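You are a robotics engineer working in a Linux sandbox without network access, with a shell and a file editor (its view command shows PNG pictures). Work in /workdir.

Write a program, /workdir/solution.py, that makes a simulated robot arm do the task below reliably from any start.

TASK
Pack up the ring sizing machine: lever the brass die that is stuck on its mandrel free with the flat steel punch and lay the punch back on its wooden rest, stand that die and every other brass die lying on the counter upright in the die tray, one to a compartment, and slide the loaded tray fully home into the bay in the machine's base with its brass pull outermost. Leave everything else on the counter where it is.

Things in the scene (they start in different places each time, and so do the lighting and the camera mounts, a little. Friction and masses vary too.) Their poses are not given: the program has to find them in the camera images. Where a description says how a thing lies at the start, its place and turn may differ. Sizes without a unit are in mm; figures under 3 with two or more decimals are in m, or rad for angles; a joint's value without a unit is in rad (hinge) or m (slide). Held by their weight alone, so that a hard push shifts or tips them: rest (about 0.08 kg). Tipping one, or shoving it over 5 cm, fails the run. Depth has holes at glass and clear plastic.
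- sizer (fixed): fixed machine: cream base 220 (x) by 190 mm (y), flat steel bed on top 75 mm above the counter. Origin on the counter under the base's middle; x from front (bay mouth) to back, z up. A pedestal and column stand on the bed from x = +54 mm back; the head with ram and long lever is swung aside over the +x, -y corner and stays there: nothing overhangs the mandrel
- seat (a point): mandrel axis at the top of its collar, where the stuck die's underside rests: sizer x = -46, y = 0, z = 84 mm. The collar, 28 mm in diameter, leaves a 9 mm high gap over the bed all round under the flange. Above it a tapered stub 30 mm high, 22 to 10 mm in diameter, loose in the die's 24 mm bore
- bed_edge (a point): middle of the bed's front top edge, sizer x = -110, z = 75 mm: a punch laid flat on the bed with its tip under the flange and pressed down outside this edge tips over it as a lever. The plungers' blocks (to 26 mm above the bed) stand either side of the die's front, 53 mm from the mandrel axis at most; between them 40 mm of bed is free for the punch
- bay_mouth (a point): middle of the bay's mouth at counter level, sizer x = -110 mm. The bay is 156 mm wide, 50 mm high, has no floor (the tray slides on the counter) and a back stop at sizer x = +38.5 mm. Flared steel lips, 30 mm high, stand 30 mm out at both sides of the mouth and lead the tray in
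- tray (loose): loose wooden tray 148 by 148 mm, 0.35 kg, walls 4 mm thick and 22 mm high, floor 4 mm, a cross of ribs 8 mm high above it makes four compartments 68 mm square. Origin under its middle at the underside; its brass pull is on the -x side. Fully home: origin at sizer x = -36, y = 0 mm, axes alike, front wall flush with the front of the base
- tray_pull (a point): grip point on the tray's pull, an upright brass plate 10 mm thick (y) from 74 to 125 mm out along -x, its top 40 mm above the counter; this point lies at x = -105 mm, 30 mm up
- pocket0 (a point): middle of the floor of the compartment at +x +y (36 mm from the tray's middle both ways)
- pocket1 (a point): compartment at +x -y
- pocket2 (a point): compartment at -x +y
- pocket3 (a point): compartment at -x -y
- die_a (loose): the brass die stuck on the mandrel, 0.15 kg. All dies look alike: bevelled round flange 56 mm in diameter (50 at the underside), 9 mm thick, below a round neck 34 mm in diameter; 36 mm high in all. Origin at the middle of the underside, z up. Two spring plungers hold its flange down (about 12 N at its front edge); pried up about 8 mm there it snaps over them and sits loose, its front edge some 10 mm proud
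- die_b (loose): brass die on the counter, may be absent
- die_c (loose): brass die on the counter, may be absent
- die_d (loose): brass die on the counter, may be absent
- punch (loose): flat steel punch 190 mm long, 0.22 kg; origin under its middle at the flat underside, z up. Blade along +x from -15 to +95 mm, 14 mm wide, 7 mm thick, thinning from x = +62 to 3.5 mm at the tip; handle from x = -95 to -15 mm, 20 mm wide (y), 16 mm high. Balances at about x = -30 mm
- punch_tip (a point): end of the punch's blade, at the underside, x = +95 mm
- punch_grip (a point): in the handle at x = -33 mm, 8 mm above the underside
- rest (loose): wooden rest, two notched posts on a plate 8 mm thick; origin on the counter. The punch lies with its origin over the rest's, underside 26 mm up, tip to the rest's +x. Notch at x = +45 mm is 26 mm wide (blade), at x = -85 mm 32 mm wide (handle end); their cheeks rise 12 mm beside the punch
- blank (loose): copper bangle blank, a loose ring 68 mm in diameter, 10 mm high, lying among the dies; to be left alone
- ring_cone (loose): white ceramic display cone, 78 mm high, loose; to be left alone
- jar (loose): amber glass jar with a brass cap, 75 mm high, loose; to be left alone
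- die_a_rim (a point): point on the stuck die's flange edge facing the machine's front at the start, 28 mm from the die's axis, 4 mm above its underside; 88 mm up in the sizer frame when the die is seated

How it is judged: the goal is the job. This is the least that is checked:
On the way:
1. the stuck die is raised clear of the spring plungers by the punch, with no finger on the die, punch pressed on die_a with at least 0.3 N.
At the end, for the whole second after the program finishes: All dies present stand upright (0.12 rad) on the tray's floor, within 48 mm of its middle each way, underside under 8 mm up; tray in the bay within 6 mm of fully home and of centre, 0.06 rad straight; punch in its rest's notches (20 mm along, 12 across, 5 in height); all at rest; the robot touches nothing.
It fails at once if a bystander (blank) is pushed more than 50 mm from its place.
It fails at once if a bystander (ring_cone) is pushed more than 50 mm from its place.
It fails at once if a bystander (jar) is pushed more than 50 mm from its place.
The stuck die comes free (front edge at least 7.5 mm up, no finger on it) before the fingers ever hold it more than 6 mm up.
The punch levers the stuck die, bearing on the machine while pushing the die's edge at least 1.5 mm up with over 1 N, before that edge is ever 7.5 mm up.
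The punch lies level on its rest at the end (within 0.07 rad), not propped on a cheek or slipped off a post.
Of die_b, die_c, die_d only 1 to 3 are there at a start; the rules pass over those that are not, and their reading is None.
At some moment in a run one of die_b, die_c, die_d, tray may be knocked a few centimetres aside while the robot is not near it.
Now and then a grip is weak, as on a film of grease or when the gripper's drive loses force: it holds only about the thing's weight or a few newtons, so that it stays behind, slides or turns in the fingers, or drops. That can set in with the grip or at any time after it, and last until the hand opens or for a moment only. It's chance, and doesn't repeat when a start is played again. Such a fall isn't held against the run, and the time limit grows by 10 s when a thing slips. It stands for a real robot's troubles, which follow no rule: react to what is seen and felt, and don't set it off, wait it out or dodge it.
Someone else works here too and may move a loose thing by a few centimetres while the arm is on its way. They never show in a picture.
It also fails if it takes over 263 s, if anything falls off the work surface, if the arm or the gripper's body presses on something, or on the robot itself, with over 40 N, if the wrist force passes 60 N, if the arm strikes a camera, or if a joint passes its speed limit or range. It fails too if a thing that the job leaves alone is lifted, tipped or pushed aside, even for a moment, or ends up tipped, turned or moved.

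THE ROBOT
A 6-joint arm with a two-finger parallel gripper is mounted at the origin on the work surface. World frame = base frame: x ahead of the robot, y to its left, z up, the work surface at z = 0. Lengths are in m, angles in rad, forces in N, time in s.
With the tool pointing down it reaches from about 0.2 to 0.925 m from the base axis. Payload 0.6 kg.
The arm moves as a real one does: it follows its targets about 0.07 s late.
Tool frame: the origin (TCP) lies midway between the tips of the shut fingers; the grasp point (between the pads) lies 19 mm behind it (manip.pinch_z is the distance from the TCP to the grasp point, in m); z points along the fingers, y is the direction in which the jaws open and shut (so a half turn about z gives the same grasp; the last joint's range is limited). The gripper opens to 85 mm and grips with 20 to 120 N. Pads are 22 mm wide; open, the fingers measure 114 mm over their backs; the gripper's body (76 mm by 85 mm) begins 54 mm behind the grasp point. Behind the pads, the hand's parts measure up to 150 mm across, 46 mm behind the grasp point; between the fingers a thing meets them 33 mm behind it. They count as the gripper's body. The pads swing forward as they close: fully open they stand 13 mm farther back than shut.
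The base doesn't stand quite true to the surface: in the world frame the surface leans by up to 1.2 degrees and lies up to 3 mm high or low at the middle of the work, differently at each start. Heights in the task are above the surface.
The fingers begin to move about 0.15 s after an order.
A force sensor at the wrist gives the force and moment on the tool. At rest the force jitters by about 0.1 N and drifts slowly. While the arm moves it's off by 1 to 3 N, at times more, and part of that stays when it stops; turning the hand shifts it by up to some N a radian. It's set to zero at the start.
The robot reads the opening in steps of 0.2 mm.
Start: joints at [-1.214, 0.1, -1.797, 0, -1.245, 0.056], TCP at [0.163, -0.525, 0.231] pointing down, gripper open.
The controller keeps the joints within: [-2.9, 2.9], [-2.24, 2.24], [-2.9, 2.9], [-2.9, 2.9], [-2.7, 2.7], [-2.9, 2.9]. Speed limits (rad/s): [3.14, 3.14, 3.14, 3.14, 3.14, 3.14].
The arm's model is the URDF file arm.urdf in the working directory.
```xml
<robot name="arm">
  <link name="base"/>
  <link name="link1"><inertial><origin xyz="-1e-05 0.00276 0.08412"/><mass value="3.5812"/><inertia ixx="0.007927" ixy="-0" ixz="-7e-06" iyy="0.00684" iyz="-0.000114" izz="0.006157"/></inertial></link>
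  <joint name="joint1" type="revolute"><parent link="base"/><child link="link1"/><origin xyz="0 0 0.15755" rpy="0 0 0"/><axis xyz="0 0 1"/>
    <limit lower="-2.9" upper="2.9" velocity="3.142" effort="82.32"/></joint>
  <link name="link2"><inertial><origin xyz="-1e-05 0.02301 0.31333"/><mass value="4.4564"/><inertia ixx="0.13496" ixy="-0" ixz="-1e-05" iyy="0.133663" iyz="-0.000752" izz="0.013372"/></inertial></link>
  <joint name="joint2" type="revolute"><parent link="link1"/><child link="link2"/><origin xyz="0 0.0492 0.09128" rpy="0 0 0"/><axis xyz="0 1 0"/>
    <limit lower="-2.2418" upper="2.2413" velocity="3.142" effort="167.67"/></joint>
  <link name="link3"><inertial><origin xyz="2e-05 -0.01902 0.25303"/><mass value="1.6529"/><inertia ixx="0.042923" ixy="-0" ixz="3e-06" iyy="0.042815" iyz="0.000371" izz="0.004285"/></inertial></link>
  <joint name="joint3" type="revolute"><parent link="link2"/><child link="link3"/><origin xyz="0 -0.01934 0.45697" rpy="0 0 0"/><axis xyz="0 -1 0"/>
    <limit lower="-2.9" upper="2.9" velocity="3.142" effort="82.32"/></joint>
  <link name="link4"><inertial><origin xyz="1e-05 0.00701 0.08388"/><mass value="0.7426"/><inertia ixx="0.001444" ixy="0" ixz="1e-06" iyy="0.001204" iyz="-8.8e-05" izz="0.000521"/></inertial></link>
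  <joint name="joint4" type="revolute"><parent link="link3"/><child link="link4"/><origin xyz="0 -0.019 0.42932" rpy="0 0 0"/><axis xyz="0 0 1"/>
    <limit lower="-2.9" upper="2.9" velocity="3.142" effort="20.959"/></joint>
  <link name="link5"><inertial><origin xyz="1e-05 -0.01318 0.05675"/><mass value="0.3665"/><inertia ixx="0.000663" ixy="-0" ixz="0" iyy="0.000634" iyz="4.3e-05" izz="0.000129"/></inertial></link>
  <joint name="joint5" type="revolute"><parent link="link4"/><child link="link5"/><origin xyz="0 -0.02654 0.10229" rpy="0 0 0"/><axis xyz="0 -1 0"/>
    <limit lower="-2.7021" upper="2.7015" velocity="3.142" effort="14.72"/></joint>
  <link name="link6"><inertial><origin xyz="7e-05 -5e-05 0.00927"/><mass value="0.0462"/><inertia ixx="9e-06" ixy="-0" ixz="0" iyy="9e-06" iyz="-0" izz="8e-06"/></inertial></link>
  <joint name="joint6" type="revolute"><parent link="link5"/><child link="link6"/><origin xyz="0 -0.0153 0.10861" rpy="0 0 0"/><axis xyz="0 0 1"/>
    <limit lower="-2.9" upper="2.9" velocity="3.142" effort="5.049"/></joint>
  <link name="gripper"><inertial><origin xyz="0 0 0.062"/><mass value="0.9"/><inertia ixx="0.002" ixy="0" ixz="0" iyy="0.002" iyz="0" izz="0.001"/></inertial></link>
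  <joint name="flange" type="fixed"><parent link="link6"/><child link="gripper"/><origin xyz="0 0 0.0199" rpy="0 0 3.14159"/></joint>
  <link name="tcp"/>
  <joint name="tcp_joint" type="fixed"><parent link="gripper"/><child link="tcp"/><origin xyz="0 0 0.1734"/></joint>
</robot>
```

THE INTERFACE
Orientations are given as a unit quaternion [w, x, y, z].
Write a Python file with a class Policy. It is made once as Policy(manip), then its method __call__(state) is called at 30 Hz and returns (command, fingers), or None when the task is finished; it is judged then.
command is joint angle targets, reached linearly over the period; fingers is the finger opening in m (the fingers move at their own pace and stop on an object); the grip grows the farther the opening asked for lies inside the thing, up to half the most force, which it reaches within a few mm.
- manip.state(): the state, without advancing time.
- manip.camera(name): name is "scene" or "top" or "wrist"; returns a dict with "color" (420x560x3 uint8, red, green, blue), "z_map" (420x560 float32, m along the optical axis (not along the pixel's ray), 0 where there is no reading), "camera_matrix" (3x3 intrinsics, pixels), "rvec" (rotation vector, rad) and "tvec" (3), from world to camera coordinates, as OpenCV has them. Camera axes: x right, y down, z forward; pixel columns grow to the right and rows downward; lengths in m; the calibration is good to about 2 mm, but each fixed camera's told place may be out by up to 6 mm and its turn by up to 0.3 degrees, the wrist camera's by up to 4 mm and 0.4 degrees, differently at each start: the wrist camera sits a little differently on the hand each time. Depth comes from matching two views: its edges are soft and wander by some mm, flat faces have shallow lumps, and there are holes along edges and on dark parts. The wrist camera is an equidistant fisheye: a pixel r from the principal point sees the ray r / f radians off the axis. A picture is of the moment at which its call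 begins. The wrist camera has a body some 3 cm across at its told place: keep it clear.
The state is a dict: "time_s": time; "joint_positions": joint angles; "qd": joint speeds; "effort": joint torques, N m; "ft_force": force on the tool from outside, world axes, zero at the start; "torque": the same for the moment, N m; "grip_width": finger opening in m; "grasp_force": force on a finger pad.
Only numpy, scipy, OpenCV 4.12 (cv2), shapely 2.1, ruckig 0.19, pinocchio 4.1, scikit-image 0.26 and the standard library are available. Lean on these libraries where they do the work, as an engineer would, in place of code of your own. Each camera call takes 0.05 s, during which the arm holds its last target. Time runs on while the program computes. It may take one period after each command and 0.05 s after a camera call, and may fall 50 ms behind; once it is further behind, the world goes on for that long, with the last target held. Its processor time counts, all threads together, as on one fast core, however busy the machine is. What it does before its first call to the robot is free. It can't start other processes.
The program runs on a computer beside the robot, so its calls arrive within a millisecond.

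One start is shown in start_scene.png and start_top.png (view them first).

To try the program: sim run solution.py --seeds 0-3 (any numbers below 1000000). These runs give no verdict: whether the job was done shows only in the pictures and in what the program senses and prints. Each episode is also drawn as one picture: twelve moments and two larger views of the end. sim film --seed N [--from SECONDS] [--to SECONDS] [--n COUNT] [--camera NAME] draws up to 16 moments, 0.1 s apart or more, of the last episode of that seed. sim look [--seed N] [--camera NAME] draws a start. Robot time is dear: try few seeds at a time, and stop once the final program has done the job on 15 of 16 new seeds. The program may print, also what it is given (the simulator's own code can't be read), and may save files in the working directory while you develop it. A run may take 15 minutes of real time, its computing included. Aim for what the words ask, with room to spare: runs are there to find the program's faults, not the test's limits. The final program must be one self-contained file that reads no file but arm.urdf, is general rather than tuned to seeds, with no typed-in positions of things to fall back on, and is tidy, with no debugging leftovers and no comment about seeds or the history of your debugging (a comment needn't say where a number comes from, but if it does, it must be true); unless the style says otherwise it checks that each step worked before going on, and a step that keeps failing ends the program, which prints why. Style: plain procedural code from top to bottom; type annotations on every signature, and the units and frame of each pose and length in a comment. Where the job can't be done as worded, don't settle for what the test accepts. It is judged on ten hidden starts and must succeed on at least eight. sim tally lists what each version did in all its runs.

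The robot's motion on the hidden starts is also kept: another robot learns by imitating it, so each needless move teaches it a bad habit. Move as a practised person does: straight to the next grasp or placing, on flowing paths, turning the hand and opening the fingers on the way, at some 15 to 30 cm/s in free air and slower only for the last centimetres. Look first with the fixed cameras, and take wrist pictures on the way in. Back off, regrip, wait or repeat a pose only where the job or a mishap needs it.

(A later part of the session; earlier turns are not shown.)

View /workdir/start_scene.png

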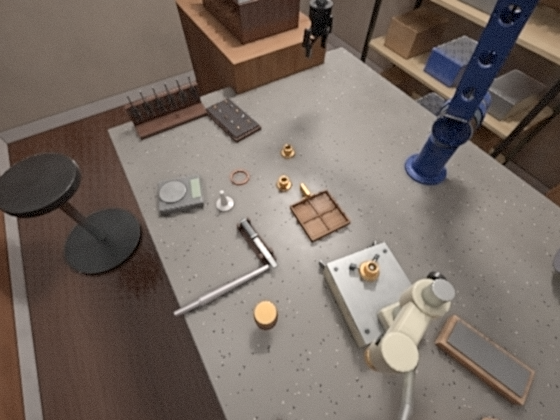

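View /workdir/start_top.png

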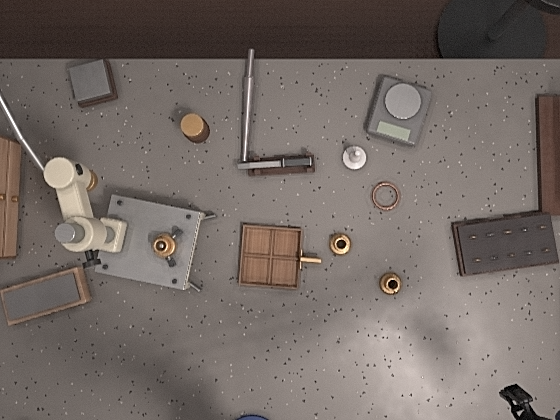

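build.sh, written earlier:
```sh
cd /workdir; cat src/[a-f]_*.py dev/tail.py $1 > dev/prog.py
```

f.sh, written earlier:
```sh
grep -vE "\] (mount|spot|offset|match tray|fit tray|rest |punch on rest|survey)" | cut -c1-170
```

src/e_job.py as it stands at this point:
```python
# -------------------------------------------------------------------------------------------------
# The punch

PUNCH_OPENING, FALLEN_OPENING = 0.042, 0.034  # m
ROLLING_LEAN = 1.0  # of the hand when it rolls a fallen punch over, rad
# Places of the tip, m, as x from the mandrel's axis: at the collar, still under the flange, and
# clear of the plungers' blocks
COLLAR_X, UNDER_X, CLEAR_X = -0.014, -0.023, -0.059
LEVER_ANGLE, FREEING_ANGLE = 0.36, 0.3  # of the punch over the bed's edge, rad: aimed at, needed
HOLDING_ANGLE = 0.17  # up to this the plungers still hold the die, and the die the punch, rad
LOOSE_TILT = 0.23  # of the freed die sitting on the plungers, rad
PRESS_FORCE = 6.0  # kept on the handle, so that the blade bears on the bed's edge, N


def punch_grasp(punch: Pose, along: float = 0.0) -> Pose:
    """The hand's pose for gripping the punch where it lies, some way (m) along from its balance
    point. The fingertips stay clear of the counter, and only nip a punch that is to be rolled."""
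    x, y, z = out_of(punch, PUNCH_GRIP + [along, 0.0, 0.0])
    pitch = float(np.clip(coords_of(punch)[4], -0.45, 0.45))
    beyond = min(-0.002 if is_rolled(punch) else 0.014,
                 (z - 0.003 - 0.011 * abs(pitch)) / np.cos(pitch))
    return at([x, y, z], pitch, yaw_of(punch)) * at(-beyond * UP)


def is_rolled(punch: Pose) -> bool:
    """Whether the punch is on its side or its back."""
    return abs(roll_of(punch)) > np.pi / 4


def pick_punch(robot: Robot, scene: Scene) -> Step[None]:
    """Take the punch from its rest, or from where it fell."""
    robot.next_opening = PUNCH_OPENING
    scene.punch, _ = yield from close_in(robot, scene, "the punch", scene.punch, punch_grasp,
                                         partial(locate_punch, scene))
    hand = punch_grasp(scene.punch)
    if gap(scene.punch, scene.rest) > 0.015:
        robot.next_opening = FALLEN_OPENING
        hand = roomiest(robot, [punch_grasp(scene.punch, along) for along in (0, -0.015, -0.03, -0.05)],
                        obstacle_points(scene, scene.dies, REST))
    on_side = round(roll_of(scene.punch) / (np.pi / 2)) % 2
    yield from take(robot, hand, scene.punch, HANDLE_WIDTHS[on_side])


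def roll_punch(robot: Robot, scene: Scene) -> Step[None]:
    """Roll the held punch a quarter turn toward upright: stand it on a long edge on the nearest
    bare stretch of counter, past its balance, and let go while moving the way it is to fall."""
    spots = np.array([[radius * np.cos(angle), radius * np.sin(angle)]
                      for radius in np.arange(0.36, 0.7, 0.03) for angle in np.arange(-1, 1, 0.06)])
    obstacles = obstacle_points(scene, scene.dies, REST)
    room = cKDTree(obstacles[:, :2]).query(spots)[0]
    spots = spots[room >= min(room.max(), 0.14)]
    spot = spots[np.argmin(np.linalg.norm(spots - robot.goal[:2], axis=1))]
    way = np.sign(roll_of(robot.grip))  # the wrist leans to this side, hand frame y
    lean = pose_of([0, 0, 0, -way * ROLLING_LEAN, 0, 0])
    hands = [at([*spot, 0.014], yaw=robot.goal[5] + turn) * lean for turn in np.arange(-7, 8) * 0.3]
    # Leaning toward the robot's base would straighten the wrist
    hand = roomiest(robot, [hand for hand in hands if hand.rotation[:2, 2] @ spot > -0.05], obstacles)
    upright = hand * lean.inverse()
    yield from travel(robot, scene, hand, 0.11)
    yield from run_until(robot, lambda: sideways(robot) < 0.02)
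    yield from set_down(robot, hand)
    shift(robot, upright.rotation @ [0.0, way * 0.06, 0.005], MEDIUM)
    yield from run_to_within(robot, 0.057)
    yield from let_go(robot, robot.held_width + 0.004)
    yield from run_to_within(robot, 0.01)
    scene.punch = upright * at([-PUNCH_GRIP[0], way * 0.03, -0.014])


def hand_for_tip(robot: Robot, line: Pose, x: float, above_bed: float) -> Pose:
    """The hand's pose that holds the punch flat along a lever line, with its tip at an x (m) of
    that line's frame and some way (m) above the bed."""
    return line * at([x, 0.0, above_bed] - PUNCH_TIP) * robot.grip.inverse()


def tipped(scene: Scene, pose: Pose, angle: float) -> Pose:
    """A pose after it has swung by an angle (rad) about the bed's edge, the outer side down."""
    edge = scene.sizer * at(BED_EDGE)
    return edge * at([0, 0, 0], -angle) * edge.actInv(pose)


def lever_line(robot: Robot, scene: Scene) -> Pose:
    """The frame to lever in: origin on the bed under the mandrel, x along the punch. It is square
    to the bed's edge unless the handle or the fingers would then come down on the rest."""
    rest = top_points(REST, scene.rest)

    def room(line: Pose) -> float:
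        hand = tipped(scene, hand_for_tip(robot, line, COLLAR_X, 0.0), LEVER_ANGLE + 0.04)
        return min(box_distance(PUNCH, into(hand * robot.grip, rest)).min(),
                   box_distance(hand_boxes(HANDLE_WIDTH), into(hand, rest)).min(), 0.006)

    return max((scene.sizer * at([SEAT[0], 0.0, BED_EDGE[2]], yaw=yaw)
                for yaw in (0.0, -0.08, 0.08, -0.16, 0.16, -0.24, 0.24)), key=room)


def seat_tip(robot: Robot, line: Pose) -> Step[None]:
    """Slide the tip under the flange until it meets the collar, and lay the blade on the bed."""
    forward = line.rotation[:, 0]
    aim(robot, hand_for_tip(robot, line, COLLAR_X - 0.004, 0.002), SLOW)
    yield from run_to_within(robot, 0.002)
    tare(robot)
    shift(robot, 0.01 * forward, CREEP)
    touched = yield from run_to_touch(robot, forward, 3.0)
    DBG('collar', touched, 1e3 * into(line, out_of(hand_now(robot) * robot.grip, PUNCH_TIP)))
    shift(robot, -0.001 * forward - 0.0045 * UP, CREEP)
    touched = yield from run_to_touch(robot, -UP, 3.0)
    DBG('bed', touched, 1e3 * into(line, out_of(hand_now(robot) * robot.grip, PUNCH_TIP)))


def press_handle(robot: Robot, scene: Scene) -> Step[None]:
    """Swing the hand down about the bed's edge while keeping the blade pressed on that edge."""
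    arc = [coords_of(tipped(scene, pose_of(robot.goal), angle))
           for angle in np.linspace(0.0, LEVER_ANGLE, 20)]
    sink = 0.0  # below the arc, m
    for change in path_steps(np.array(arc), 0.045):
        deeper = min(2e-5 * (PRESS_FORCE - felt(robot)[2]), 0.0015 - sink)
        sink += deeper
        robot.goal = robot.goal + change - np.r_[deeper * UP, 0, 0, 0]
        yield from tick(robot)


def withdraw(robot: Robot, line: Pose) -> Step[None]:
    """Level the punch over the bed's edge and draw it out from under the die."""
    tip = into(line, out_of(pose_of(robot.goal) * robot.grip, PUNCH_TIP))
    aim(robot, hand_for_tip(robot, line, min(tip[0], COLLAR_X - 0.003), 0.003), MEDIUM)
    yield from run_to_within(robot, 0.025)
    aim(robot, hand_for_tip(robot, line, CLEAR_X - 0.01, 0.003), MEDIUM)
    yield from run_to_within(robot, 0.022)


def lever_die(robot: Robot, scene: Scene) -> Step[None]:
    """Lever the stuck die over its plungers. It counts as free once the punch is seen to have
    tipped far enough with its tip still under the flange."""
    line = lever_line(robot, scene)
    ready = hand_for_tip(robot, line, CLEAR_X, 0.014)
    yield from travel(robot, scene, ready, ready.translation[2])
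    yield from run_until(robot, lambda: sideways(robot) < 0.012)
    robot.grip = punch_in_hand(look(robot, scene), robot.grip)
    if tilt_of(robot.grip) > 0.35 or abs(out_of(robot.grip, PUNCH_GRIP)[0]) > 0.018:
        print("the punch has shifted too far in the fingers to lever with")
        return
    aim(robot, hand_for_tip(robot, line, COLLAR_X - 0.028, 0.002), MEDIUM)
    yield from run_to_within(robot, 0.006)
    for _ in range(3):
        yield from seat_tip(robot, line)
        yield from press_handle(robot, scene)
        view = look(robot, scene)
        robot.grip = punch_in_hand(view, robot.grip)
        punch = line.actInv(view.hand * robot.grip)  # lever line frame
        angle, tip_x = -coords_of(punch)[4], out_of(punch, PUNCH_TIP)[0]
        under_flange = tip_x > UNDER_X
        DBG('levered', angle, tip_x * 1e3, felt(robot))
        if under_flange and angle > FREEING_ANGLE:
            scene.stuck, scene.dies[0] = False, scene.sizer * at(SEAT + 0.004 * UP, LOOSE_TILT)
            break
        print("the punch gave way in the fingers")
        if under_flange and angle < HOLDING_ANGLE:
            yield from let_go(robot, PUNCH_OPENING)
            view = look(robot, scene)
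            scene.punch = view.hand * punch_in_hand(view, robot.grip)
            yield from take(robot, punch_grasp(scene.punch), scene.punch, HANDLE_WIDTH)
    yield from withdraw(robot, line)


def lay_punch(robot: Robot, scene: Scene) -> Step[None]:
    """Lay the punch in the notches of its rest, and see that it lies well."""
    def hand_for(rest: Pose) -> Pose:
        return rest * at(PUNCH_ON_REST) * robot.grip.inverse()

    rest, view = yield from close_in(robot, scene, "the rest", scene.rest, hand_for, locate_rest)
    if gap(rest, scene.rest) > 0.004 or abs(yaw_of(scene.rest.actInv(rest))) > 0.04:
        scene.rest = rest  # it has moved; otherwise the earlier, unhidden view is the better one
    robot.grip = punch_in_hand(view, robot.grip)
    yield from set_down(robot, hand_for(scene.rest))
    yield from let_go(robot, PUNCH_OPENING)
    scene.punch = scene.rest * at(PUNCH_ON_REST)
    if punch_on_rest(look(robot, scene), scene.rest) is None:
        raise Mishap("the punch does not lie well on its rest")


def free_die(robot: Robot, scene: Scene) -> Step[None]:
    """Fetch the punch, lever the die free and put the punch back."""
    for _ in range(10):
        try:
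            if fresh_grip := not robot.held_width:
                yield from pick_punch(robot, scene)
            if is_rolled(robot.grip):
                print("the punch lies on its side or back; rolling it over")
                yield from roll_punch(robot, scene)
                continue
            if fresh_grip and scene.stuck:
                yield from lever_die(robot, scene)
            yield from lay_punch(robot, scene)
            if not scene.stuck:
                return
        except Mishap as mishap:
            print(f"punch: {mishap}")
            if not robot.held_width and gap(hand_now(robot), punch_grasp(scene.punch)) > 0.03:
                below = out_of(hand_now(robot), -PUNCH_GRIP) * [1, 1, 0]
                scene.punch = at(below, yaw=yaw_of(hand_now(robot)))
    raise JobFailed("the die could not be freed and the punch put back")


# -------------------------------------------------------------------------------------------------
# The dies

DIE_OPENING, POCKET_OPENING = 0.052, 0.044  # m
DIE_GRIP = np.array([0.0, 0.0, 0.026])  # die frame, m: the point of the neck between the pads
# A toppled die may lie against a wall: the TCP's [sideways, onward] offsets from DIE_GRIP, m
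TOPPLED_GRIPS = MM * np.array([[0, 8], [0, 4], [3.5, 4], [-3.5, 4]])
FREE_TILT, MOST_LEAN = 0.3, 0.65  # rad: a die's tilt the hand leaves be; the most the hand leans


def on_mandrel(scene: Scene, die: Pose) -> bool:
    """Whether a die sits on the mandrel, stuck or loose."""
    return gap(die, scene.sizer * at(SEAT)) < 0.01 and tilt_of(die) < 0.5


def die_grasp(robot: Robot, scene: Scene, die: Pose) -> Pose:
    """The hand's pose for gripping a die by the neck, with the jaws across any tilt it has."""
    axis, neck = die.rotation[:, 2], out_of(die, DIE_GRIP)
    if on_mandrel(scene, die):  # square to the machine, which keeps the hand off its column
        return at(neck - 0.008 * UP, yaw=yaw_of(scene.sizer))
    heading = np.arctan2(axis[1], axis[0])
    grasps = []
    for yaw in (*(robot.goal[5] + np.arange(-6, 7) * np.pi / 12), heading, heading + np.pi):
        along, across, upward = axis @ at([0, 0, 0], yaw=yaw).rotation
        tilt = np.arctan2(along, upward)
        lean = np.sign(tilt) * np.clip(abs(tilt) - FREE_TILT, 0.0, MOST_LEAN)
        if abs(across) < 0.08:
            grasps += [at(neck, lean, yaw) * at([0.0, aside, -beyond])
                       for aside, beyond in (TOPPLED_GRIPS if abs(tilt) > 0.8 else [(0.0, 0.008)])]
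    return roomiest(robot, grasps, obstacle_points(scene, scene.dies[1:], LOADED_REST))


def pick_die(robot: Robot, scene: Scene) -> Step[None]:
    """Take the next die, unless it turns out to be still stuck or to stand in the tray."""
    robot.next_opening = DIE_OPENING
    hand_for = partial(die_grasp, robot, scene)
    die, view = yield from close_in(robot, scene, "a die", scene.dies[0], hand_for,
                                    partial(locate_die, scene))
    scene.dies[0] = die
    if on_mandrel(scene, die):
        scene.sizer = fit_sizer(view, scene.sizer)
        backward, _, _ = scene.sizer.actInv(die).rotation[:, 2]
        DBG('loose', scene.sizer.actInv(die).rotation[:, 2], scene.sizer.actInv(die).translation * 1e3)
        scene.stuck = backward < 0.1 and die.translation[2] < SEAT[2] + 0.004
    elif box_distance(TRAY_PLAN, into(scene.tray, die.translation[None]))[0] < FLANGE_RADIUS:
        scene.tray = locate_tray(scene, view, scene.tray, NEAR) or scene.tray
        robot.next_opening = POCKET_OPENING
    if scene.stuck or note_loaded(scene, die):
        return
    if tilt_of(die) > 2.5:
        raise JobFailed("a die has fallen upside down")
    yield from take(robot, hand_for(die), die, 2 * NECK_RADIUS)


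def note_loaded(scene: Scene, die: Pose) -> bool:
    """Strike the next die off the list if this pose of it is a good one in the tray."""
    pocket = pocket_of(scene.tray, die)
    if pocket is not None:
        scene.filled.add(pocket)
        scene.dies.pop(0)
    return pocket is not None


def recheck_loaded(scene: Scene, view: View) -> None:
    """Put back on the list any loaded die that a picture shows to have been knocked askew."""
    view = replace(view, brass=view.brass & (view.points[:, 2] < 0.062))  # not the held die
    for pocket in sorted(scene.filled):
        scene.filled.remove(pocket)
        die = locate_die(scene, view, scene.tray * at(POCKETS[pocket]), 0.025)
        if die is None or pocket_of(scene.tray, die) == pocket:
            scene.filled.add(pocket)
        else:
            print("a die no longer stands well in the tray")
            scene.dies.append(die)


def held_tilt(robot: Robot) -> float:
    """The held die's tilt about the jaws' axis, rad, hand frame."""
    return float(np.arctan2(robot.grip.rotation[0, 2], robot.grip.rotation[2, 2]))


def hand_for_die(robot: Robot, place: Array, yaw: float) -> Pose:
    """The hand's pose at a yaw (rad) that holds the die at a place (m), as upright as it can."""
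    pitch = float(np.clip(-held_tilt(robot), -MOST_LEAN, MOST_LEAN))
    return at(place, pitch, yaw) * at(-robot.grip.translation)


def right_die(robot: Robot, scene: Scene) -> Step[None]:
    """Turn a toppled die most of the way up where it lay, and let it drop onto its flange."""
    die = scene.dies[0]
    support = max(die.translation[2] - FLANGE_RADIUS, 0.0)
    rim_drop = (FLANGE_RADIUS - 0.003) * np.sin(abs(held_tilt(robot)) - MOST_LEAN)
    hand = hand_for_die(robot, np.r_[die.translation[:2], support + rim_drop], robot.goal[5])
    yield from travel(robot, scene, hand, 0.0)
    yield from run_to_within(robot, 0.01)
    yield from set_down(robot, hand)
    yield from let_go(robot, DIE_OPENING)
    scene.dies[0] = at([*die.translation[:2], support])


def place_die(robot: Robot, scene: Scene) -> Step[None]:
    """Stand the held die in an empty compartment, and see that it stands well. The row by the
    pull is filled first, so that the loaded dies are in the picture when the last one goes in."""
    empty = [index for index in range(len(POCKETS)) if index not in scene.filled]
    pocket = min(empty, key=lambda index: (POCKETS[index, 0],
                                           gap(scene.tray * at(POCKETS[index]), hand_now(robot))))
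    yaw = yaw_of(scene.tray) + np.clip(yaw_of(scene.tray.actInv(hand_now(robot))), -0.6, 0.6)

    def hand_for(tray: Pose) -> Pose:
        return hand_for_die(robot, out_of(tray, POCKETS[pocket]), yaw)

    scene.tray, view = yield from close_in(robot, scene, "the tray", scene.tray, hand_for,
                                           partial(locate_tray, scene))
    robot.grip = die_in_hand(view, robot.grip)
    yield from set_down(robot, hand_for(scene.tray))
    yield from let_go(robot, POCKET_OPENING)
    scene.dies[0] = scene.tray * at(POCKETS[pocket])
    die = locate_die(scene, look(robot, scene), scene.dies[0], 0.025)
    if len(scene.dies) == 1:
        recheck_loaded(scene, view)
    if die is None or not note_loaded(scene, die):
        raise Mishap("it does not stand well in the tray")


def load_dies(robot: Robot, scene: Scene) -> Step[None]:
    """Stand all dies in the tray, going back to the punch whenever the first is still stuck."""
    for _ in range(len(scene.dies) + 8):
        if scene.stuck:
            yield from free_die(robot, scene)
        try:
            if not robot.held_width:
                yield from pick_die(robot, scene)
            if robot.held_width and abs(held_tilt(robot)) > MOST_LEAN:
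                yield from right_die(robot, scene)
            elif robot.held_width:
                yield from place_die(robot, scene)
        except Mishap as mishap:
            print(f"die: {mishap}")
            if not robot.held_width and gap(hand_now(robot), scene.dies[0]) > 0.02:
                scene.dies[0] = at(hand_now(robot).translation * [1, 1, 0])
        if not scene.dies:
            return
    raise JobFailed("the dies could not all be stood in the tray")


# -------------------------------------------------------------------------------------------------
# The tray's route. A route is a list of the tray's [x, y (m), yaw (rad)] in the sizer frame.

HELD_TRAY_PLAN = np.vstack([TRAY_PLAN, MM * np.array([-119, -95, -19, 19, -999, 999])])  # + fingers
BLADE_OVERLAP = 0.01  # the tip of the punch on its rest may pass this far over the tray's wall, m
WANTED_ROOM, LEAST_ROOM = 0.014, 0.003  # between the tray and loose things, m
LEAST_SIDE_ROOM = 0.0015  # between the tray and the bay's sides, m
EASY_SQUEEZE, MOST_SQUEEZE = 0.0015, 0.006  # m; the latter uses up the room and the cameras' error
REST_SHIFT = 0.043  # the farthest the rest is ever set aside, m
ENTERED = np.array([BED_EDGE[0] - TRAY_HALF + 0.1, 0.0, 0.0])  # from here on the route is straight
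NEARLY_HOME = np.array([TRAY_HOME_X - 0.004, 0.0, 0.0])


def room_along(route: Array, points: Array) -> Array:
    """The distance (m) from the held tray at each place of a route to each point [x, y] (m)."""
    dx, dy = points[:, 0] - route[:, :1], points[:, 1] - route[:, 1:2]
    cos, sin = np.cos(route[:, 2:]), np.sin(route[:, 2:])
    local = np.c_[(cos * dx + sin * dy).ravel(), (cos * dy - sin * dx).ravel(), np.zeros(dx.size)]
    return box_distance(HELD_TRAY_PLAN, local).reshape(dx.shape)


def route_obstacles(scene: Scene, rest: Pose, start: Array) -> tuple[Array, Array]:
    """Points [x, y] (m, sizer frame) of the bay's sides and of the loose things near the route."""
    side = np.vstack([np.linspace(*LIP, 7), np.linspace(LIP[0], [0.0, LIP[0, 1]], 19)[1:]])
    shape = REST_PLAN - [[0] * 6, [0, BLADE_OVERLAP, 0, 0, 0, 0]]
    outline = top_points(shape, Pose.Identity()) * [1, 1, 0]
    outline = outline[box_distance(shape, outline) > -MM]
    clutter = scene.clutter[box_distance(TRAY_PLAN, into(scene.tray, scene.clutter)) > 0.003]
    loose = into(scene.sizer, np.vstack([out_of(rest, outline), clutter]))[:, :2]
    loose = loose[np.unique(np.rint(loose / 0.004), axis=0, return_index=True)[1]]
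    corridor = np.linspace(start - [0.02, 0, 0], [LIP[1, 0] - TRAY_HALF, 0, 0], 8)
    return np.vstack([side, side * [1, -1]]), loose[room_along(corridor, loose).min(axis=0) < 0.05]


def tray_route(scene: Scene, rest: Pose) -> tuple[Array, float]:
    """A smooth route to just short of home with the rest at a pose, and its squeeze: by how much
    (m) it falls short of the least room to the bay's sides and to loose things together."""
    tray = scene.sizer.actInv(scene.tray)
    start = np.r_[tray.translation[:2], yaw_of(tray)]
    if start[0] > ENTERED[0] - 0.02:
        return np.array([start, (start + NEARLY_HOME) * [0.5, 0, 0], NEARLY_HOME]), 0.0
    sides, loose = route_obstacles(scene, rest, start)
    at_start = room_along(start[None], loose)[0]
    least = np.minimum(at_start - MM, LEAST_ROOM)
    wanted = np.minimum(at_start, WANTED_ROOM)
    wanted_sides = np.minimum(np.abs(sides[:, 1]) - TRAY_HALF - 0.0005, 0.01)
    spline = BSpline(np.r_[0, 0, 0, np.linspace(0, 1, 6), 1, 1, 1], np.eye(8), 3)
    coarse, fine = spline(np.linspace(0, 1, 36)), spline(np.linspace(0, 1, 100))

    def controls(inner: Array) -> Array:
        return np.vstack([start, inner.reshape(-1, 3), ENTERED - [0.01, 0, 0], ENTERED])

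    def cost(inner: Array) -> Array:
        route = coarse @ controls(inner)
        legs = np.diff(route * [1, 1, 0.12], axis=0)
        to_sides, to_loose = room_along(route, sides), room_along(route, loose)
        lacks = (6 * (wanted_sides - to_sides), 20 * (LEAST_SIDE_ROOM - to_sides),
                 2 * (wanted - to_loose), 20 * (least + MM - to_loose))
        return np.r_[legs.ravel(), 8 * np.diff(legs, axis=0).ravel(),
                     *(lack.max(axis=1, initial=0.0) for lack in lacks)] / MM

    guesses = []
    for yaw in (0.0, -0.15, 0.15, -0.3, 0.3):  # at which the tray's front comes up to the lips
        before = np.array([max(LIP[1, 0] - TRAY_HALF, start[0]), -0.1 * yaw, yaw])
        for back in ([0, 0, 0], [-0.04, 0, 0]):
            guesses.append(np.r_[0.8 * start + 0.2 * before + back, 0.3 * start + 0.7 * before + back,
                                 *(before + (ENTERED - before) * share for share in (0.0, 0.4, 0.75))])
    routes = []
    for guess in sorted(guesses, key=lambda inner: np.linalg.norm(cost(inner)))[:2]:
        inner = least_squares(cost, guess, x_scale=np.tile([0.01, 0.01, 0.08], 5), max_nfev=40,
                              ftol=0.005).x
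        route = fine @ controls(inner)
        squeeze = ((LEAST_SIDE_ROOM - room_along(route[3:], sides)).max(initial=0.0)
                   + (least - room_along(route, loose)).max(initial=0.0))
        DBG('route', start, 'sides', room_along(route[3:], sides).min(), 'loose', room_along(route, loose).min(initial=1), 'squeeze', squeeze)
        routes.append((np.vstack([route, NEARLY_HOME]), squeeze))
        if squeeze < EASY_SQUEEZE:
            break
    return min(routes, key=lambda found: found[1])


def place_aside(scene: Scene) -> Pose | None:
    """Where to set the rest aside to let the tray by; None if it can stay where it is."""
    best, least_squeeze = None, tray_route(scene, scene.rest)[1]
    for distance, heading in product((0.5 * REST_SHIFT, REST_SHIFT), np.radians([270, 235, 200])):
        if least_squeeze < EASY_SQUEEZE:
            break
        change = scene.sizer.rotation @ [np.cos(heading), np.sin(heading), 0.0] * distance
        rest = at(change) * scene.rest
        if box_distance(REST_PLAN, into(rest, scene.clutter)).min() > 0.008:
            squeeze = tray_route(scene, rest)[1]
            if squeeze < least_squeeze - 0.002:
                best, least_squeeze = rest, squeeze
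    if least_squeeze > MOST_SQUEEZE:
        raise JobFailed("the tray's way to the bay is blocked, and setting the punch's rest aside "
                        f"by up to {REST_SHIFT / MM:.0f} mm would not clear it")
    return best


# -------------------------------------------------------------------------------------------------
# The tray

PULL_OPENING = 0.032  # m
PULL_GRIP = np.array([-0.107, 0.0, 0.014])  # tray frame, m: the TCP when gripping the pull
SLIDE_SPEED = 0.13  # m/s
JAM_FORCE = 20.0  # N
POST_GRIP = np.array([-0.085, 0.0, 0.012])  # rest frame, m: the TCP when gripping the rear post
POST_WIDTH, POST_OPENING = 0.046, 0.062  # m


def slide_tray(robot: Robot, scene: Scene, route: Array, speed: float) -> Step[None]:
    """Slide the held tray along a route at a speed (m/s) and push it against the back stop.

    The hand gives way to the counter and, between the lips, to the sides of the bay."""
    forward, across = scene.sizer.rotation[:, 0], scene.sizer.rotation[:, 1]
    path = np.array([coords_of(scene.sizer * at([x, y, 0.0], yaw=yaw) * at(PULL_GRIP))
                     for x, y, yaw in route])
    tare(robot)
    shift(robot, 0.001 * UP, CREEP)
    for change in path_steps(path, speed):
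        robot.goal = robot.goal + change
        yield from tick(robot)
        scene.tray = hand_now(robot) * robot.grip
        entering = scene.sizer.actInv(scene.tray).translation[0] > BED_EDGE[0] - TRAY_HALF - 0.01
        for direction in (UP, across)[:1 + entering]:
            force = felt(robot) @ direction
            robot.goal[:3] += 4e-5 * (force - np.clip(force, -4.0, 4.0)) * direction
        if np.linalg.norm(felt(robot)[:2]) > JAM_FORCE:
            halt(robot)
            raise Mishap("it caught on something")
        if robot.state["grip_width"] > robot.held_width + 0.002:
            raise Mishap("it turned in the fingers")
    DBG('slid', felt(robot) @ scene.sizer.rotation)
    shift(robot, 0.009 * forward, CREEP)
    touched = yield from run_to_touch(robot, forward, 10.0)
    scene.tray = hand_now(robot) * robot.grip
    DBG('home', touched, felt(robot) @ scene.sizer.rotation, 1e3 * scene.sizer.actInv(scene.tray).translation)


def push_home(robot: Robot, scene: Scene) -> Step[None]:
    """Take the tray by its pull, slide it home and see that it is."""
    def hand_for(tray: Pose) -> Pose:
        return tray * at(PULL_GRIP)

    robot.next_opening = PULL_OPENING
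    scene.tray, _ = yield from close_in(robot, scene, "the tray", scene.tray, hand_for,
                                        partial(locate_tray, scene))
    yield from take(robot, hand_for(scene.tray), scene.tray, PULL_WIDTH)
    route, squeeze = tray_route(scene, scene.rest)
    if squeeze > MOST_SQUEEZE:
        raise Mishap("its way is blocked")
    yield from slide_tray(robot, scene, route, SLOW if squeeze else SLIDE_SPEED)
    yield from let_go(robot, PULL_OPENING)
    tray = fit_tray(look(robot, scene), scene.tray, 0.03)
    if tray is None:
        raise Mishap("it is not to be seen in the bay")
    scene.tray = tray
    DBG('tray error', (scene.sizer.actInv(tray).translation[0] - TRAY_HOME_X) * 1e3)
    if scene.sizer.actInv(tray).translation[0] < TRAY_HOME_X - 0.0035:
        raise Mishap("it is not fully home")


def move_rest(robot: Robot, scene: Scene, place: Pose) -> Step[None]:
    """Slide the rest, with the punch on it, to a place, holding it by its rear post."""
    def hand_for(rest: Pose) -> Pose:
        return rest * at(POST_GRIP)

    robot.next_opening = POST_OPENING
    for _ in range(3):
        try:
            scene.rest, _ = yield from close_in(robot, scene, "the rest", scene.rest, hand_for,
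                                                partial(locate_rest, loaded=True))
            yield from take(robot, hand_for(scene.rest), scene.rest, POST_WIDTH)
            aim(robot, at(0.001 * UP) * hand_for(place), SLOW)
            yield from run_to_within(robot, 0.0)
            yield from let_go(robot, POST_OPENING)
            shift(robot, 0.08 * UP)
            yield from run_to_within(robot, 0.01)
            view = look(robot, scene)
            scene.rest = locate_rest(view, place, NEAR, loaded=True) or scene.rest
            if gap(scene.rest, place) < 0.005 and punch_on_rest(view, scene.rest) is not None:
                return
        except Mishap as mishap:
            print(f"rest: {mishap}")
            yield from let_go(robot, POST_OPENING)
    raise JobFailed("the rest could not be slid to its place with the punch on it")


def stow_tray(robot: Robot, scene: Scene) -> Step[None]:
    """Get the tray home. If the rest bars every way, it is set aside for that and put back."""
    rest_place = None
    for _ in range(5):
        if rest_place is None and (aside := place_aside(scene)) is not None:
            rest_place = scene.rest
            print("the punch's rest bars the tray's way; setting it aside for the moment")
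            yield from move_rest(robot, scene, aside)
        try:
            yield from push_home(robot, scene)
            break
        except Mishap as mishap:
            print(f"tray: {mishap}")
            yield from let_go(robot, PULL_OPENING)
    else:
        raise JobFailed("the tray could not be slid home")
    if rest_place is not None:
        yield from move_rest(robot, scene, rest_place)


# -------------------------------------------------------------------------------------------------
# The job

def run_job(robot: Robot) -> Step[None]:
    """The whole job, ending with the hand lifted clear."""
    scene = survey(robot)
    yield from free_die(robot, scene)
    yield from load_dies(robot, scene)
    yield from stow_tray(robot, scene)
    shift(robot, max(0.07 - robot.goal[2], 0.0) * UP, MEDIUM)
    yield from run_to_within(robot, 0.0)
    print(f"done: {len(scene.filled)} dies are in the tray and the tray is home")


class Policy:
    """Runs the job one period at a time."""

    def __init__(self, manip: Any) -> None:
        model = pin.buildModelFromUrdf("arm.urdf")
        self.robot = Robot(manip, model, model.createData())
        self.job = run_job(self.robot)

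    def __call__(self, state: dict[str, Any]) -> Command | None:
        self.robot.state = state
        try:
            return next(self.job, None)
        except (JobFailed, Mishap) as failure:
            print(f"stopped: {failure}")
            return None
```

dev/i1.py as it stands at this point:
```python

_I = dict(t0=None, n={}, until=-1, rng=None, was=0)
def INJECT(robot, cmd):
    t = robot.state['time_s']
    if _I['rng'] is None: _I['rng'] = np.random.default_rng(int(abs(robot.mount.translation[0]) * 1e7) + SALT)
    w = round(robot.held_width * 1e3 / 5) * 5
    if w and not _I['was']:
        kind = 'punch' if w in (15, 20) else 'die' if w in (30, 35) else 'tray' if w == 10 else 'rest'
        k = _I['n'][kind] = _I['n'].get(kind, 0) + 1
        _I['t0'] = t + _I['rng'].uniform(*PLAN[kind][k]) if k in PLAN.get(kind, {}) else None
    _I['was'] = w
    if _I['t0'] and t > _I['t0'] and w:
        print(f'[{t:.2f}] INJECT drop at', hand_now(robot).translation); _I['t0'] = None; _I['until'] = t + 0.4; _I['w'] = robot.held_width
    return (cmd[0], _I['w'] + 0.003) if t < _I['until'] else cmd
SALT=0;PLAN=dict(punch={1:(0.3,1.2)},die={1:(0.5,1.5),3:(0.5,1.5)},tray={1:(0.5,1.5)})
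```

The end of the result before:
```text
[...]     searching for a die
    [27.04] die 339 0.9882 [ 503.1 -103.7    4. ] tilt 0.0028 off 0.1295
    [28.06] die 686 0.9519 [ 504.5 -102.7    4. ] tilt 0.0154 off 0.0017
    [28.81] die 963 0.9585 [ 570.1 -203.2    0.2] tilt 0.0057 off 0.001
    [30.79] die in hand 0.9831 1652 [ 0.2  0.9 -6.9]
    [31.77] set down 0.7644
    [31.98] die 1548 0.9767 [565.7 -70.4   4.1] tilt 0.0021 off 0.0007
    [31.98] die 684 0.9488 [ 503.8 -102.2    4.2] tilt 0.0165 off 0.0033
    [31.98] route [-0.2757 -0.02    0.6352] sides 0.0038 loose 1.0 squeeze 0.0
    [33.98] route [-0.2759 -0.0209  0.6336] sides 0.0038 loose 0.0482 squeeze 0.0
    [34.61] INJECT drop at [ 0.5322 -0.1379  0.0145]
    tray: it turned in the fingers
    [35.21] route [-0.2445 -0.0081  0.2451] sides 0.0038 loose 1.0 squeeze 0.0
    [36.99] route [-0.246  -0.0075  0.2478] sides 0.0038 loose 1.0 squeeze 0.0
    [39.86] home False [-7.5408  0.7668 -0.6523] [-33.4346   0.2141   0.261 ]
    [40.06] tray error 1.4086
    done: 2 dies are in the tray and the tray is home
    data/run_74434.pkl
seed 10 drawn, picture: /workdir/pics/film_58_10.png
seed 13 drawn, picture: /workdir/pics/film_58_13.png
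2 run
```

```bash
cd /workdir && sim film --seed 10 --from 10.4 --to 11.5 --n 12 --camera wrist; python - <<'E'
import pickle,numpy as np
np.set_printoptions(precision=2,suppress=True)
P,log=pickle.load(open('data/run_111501.pkl','rb'))[:2]
for st,c in log:
    if 10.3<st['time_s']<11.3: print(round(st['time_s'],2),round(st['grip_width']*1e3,1),round(c[1]*1e3,1),round(st['grasp_force'],1),st['ft_force'])
E
```

View /workdir/pics/part_3_10.png

```text
picture: /workdir/pics/part_3_10.png
10.33 17.9 8.0 61.9 [-0.21 -0.35 -2.35]
10.37 17.9 8.0 61.9 [ 0.2  -0.04 -1.98]
10.4 17.9 8.0 61.9 [ 0.25  0.22 -1.6 ]
10.43 17.9 8.0 61.9 [-0.07 -0.31 -1.77]
10.47 17.9 8.0 63.5 [-0.68 -0.79 -0.34]
10.5 17.9 8.0 66.4 [ 0.3  -0.71  3.55]
10.53 17.9 8.0 68.1 [ 0.65 -0.78  5.52]
10.57 17.9 8.0 65.2 [-0.46 -0.91  2.08]
10.6 17.9 8.0 64.3 [-1.43 -0.68  0.9 ]
10.63 17.9 8.0 63.6 [-2.87 -0.73 -0.17]
10.67 17.9 21.9 62.6 [-2.14 -0.65 -1.16]
10.7 17.9 21.9 62.1 [-2.15  0.23 -1.97]
10.73 17.9 21.9 61.9 [-1.49 -0.36 -1.23]
10.77 17.9 21.9 61.9 [-1.75 -1.45 -0.74]
10.8 17.9 21.9 61.9 [-1.08  0.02 -0.61]
10.83 19.3 21.9 22.2 [-2.06 -0.43 -2.7 ]
10.87 21.6 21.9 0.8 [-1.6   0.41 -1.12]
10.9 21.8 21.9 0.2 [-0.21  0.68 -0.61]
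10.93 21.8 21.9 0.0 [-0.08  0.78 -0.69]
10.97 21.8 21.9 0.0 [-3.64 -0.34 -5.93]
11.0 21.8 21.9 0.0 [ 1.77  0.73 -1.87]
11.03 21.8 21.9 0.0 [-0.96 -1.02 -3.78]
11.07 21.8 21.9 0.0 [ 0.16  0.33 -0.93]
11.1 21.8 21.9 0.0 [0.78 0.95 1.21]
11.13 21.8 42.0 0.0 [1.8  0.1  1.09]
11.17 21.8 42.0 0.0 [ 0.86 -0.    0.27]
11.2 21.8 42.0 0.0 [ 0.2   0.23 -0.51]
11.23 21.8 42.0 0.0 [ 0.54 -0.44 -0.57]
11.27 21.8 42.0 0.0 [ 0.22  0.14 -0.71]
```

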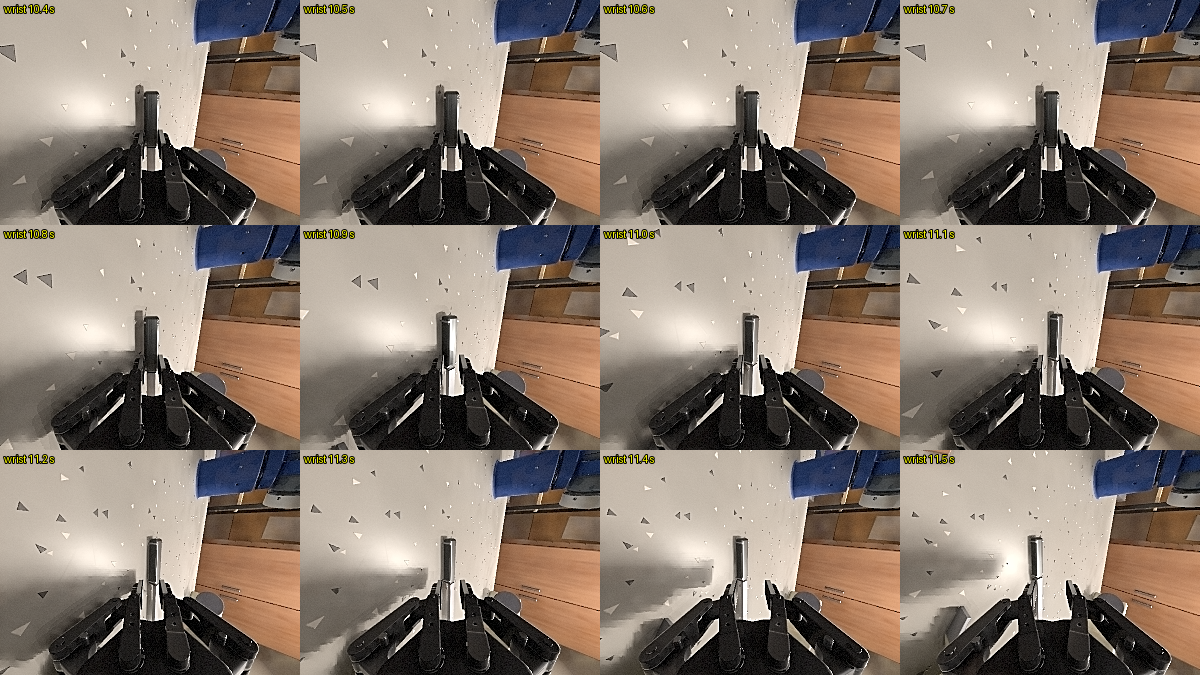

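```bash
cd /workdir && python - <<'E'
exec(open('dev/ed.py').read())
s=open('src/e_job.py').read()
a=s.index('def roll_punch');b=s.index('def hand_for_tip')
s=s[:a]+'''def roll_punch(robot: Robot, scene: Scene) -> Step[None]:
    """Roll the held punch over on the nearest bare stretch of counter, with the hand leaning.

    From its side it is stood on a long edge, past its balance. From its back the hand cannot lean
    that far, so it is let go a little higher up and spins off the lower pad."""
    spots = np.array([[radius * np.cos(angle), radius * np.sin(angle)]
                      for radius in np.arange(0.36, 0.7, 0.03) for angle in np.arange(-1, 1, 0.06)])
    obstacles = obstacle_points(scene, scene.dies, REST)
    room = cKDTree(obstacles[:, :2]).query(spots)[0]
    spots = spots[room >= min(room.max(), 0.14)]
    spot = spots[np.argmin(np.linalg.norm(spots - robot.goal[:2], axis=1))]
    on_side = is_on_side(robot.grip)
    ways = [np.sign(roll_of(robot.grip))] if on_side else [-1, 1]
    hands = [pose_of([*spot, 0.014 if on_side else 0.05, -way * ROLLING_LEAN, 0, robot.goal[5] + turn])
             for turn in np.arange(-7, 8) * 0.3 for way in ways]
    # Leaning toward the robot's base would straighten the wrist
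    hand = roomiest(robot, [hand for hand in hands if hand.rotation[:2, 2] @ spot > 0], obstacles)
    yield from travel(robot, scene, hand, 0.09)
    yield from run_until(robot, lambda: sideways(robot) < 0.02)
    if on_side:
        yield from set_down(robot, hand)
    else:
        yield from descend(robot, hand)
        yield from run_to_within(robot, 0.002)
    yield from let_go(robot, robot.held_width + 0.004)
    shift(robot, 0.025 * hand.rotation[:, 2], SLOW)
    yield from run_to_within(robot, 0.01)
    scene.punch = at([*spot, 0.0], yaw=yaw_of(hand)) * at([-PUNCH_GRIP[0], 0.0, 0.0])


'''+s[b:]
open('src/e_job.py','w').write(s)
sub('e','''def pick_punch(''','''def is_on_side(punch: Pose) -> bool:
    """Whether the punch is on one of its narrow faces."""
    return np.pi / 4 < abs(roll_of(punch)) < 3 * np.pi / 4


def pick_punch(''')
sub('e','''    on_side = round(roll_of(scene.punch) / (np.pi / 2)) % 2
    yield from take(robot, hand, scene.punch, HANDLE_WIDTHS[on_side])''','''    yield from take(robot, hand, scene.punch, HANDLE_WIDTHS[is_on_side(scene.punch)])''')
E
(cat dev/inj.py; echo "SALT=0;PLAN=dict(punch={1:(0.3,1.2)},die={1:(0.5,1.5),3:(0.5,1.5)},tray={1:(0.5,1.5)})") > dev/i1.py; sh dev/build.sh dev/i1.py; sed -i 's/for _ in range(10):/for _ in range(6):/' dev/prog.py; sim run dev/prog.py --seeds 10 | tee dev/last.txt | sh dev/f.sh | grep -v room
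```

```text
seed 10: ran (56.58 s, 0.22 s of it while the program computed)
  peaks (forces smoothed over 0.04 s; joint_speed as a share of its limit): {'wrist_N': 56.95, 'joint_speed': 0.41}; upsets: ['die_c knocked at 15.7 s']
  printed:
    [4.90] INJECT drop at [0.6426 0.0196 0.0859]
    [5.50] punch in hand 0.0 0 [  -4.7   26.5 -840. ]
    punch: the punch is not to be seen between the fingers
    punch: it slipped out of the fingers
    [5.58] stray punch 951 1.0 [592.95 102.91  15.58   3.14  -0.     1.83] 0.1592 [0.4255 0.1274]
    [6.40] stray punch 1140 0.9939 [592.65 105.15  15.96  -3.14  -0.     1.85] 0.1998 [-0.5986 -0.1694]
    the punch lies on its side or back; rolling it over
    [11.32] stray punch 918 0.2473 [244.72 214.61   8.69   3.14   0.18   1.72] 0.1845 [2.084  8.3292]
    searching for the punch
    [12.20] stray punch 693 0.9971 [233.13 256.51  -0.07  -0.    -0.     1.77] 0.3278 [-0.5586 -9.0698]
    [13.05] stray punch 1081 0.9963 [233.76 256.68  -0.2    0.     0.     1.77] 0.1865 [-0.0264 -8.9916]
    [15.53] punch in hand 1.0 1663 [ 0.8  0.5 -5.8]
    [16.75] collar True [-12.7542   0.0109   1.881 ]
    [17.02] bed True [-12.9125  -0.3339  -0.2661]
    [18.92] punch in hand 0.9976 1665 [-0.7  0.1 -9.3]
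    [18.92] levered 0.3688 -17.3475 [-1.3453 -1.0583  4.7621]
    [21.00] punch in hand 0.9988 1727 [-0.4 -0.5 13.3]
    [21.95] set down 0.7904
    [24.17] die 1026 0.9133 [543.7 314.2  87.7] tilt 0.225 off 0.0007
    [24.17] sizer 248 0.879 [-0.9  0.2] -0.0031
    [24.17] loose [0.2231 0.002  0.9748] [-44.4482  -0.2566  87.6976]
    [26.48] INJECT drop at [0.5361 0.1204 0.1612]
    [26.95] die in hand 0.0 0 [0. 0. 0.]
    die: it slipped out of the fingers
    [27.57] die 696 0.9655 [523.1  39.3   9.4] tilt 0.2118 off 0.0528
    [29.65] die in hand 0.9625 1839 [0.1 1.4 9.4]
    [30.50] set down 1.6464
    [30.70] die 1538 0.9844 [534.3 -11.3   4.3] tilt 0.007 off 0.0007
    [31.88] die 999 0.961 [ 570.  -218.3    0.3] tilt 0.0101 off 0.0455
    [34.27] INJECT drop at [ 0.4925 -0.0747  0.1086]
    [34.47] die in hand 0.9617 1669 [-0.6 -1.2  1.7]
    die: it slipped out of the fingers
    die: the hand ran into something
    [35.65] die 722 0.9723 [463.9 -29.1   4.3] tilt 0.0114 off 0.0071
    [36.90] die 1018 0.9528 [ 348.5 -257.8    0.2] tilt 0.0032 off 0.0015
    [39.58] die in hand 0.9888 1614 [ 0.2  1.6 -9.5]
    [40.53] set down 0.7216
    [40.73] die 1370 0.9869 [455.2  47.9   3.6] tilt 0.0092 off 0.0014
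    [42.45] die 981 0.9582 [ 494.5 -300.7    0.6] tilt 0.0089 off 0.0034
    [45.23] die in hand 0.9789 1614 [ 0.1  1.9 -3. ]
    [46.18] set down 0.8763
    [46.38] die 1362 0.9838 [524.1  59.4   4.2] tilt 0.0096 off 0.0011
    [46.38] die 642 0.9673 [454.5  48.    4. ] tilt 0.0188 off 0.0027
    [46.38] die 731 0.9576 [462.8 -29.    4.1] tilt 0.015 off 0.0063
    [46.38] die 739 0.9662 [534.9 -12.3   4.5] tilt 0.0122 off 0.0011
    [46.38] route [-0.3441 -0.0145  0.3722] sides 0.0039 loose 1.0 squeeze 0.0
    [48.55] route [-0.343  -0.0157  0.3685] sides 0.0039 loose 1.0 squeeze 0.0
    [49.75] INJECT drop at [0.4853 0.0406 0.014 ]
    tray: it turned in the fingers
    [50.35] route [-0.1972  0.0005  0.008 ] sides 0.0039 loose 1.0 squeeze 0.0
    [52.13] route [-0.2     0.0007  0.0071] sides 0.0039 loose 1.0 squeeze 0.0
    [54.33] home True [-11.5307  -0.9586   1.6092] [-35.3501  -0.5483  -1.2522]
    [54.53] tray error 0.5724
    done: 4 dies are in the tray and the tray is home
    data/run_111501.pkl
seed 10 drawn, picture: /workdir/pics/film_59_10.png
1 run
```

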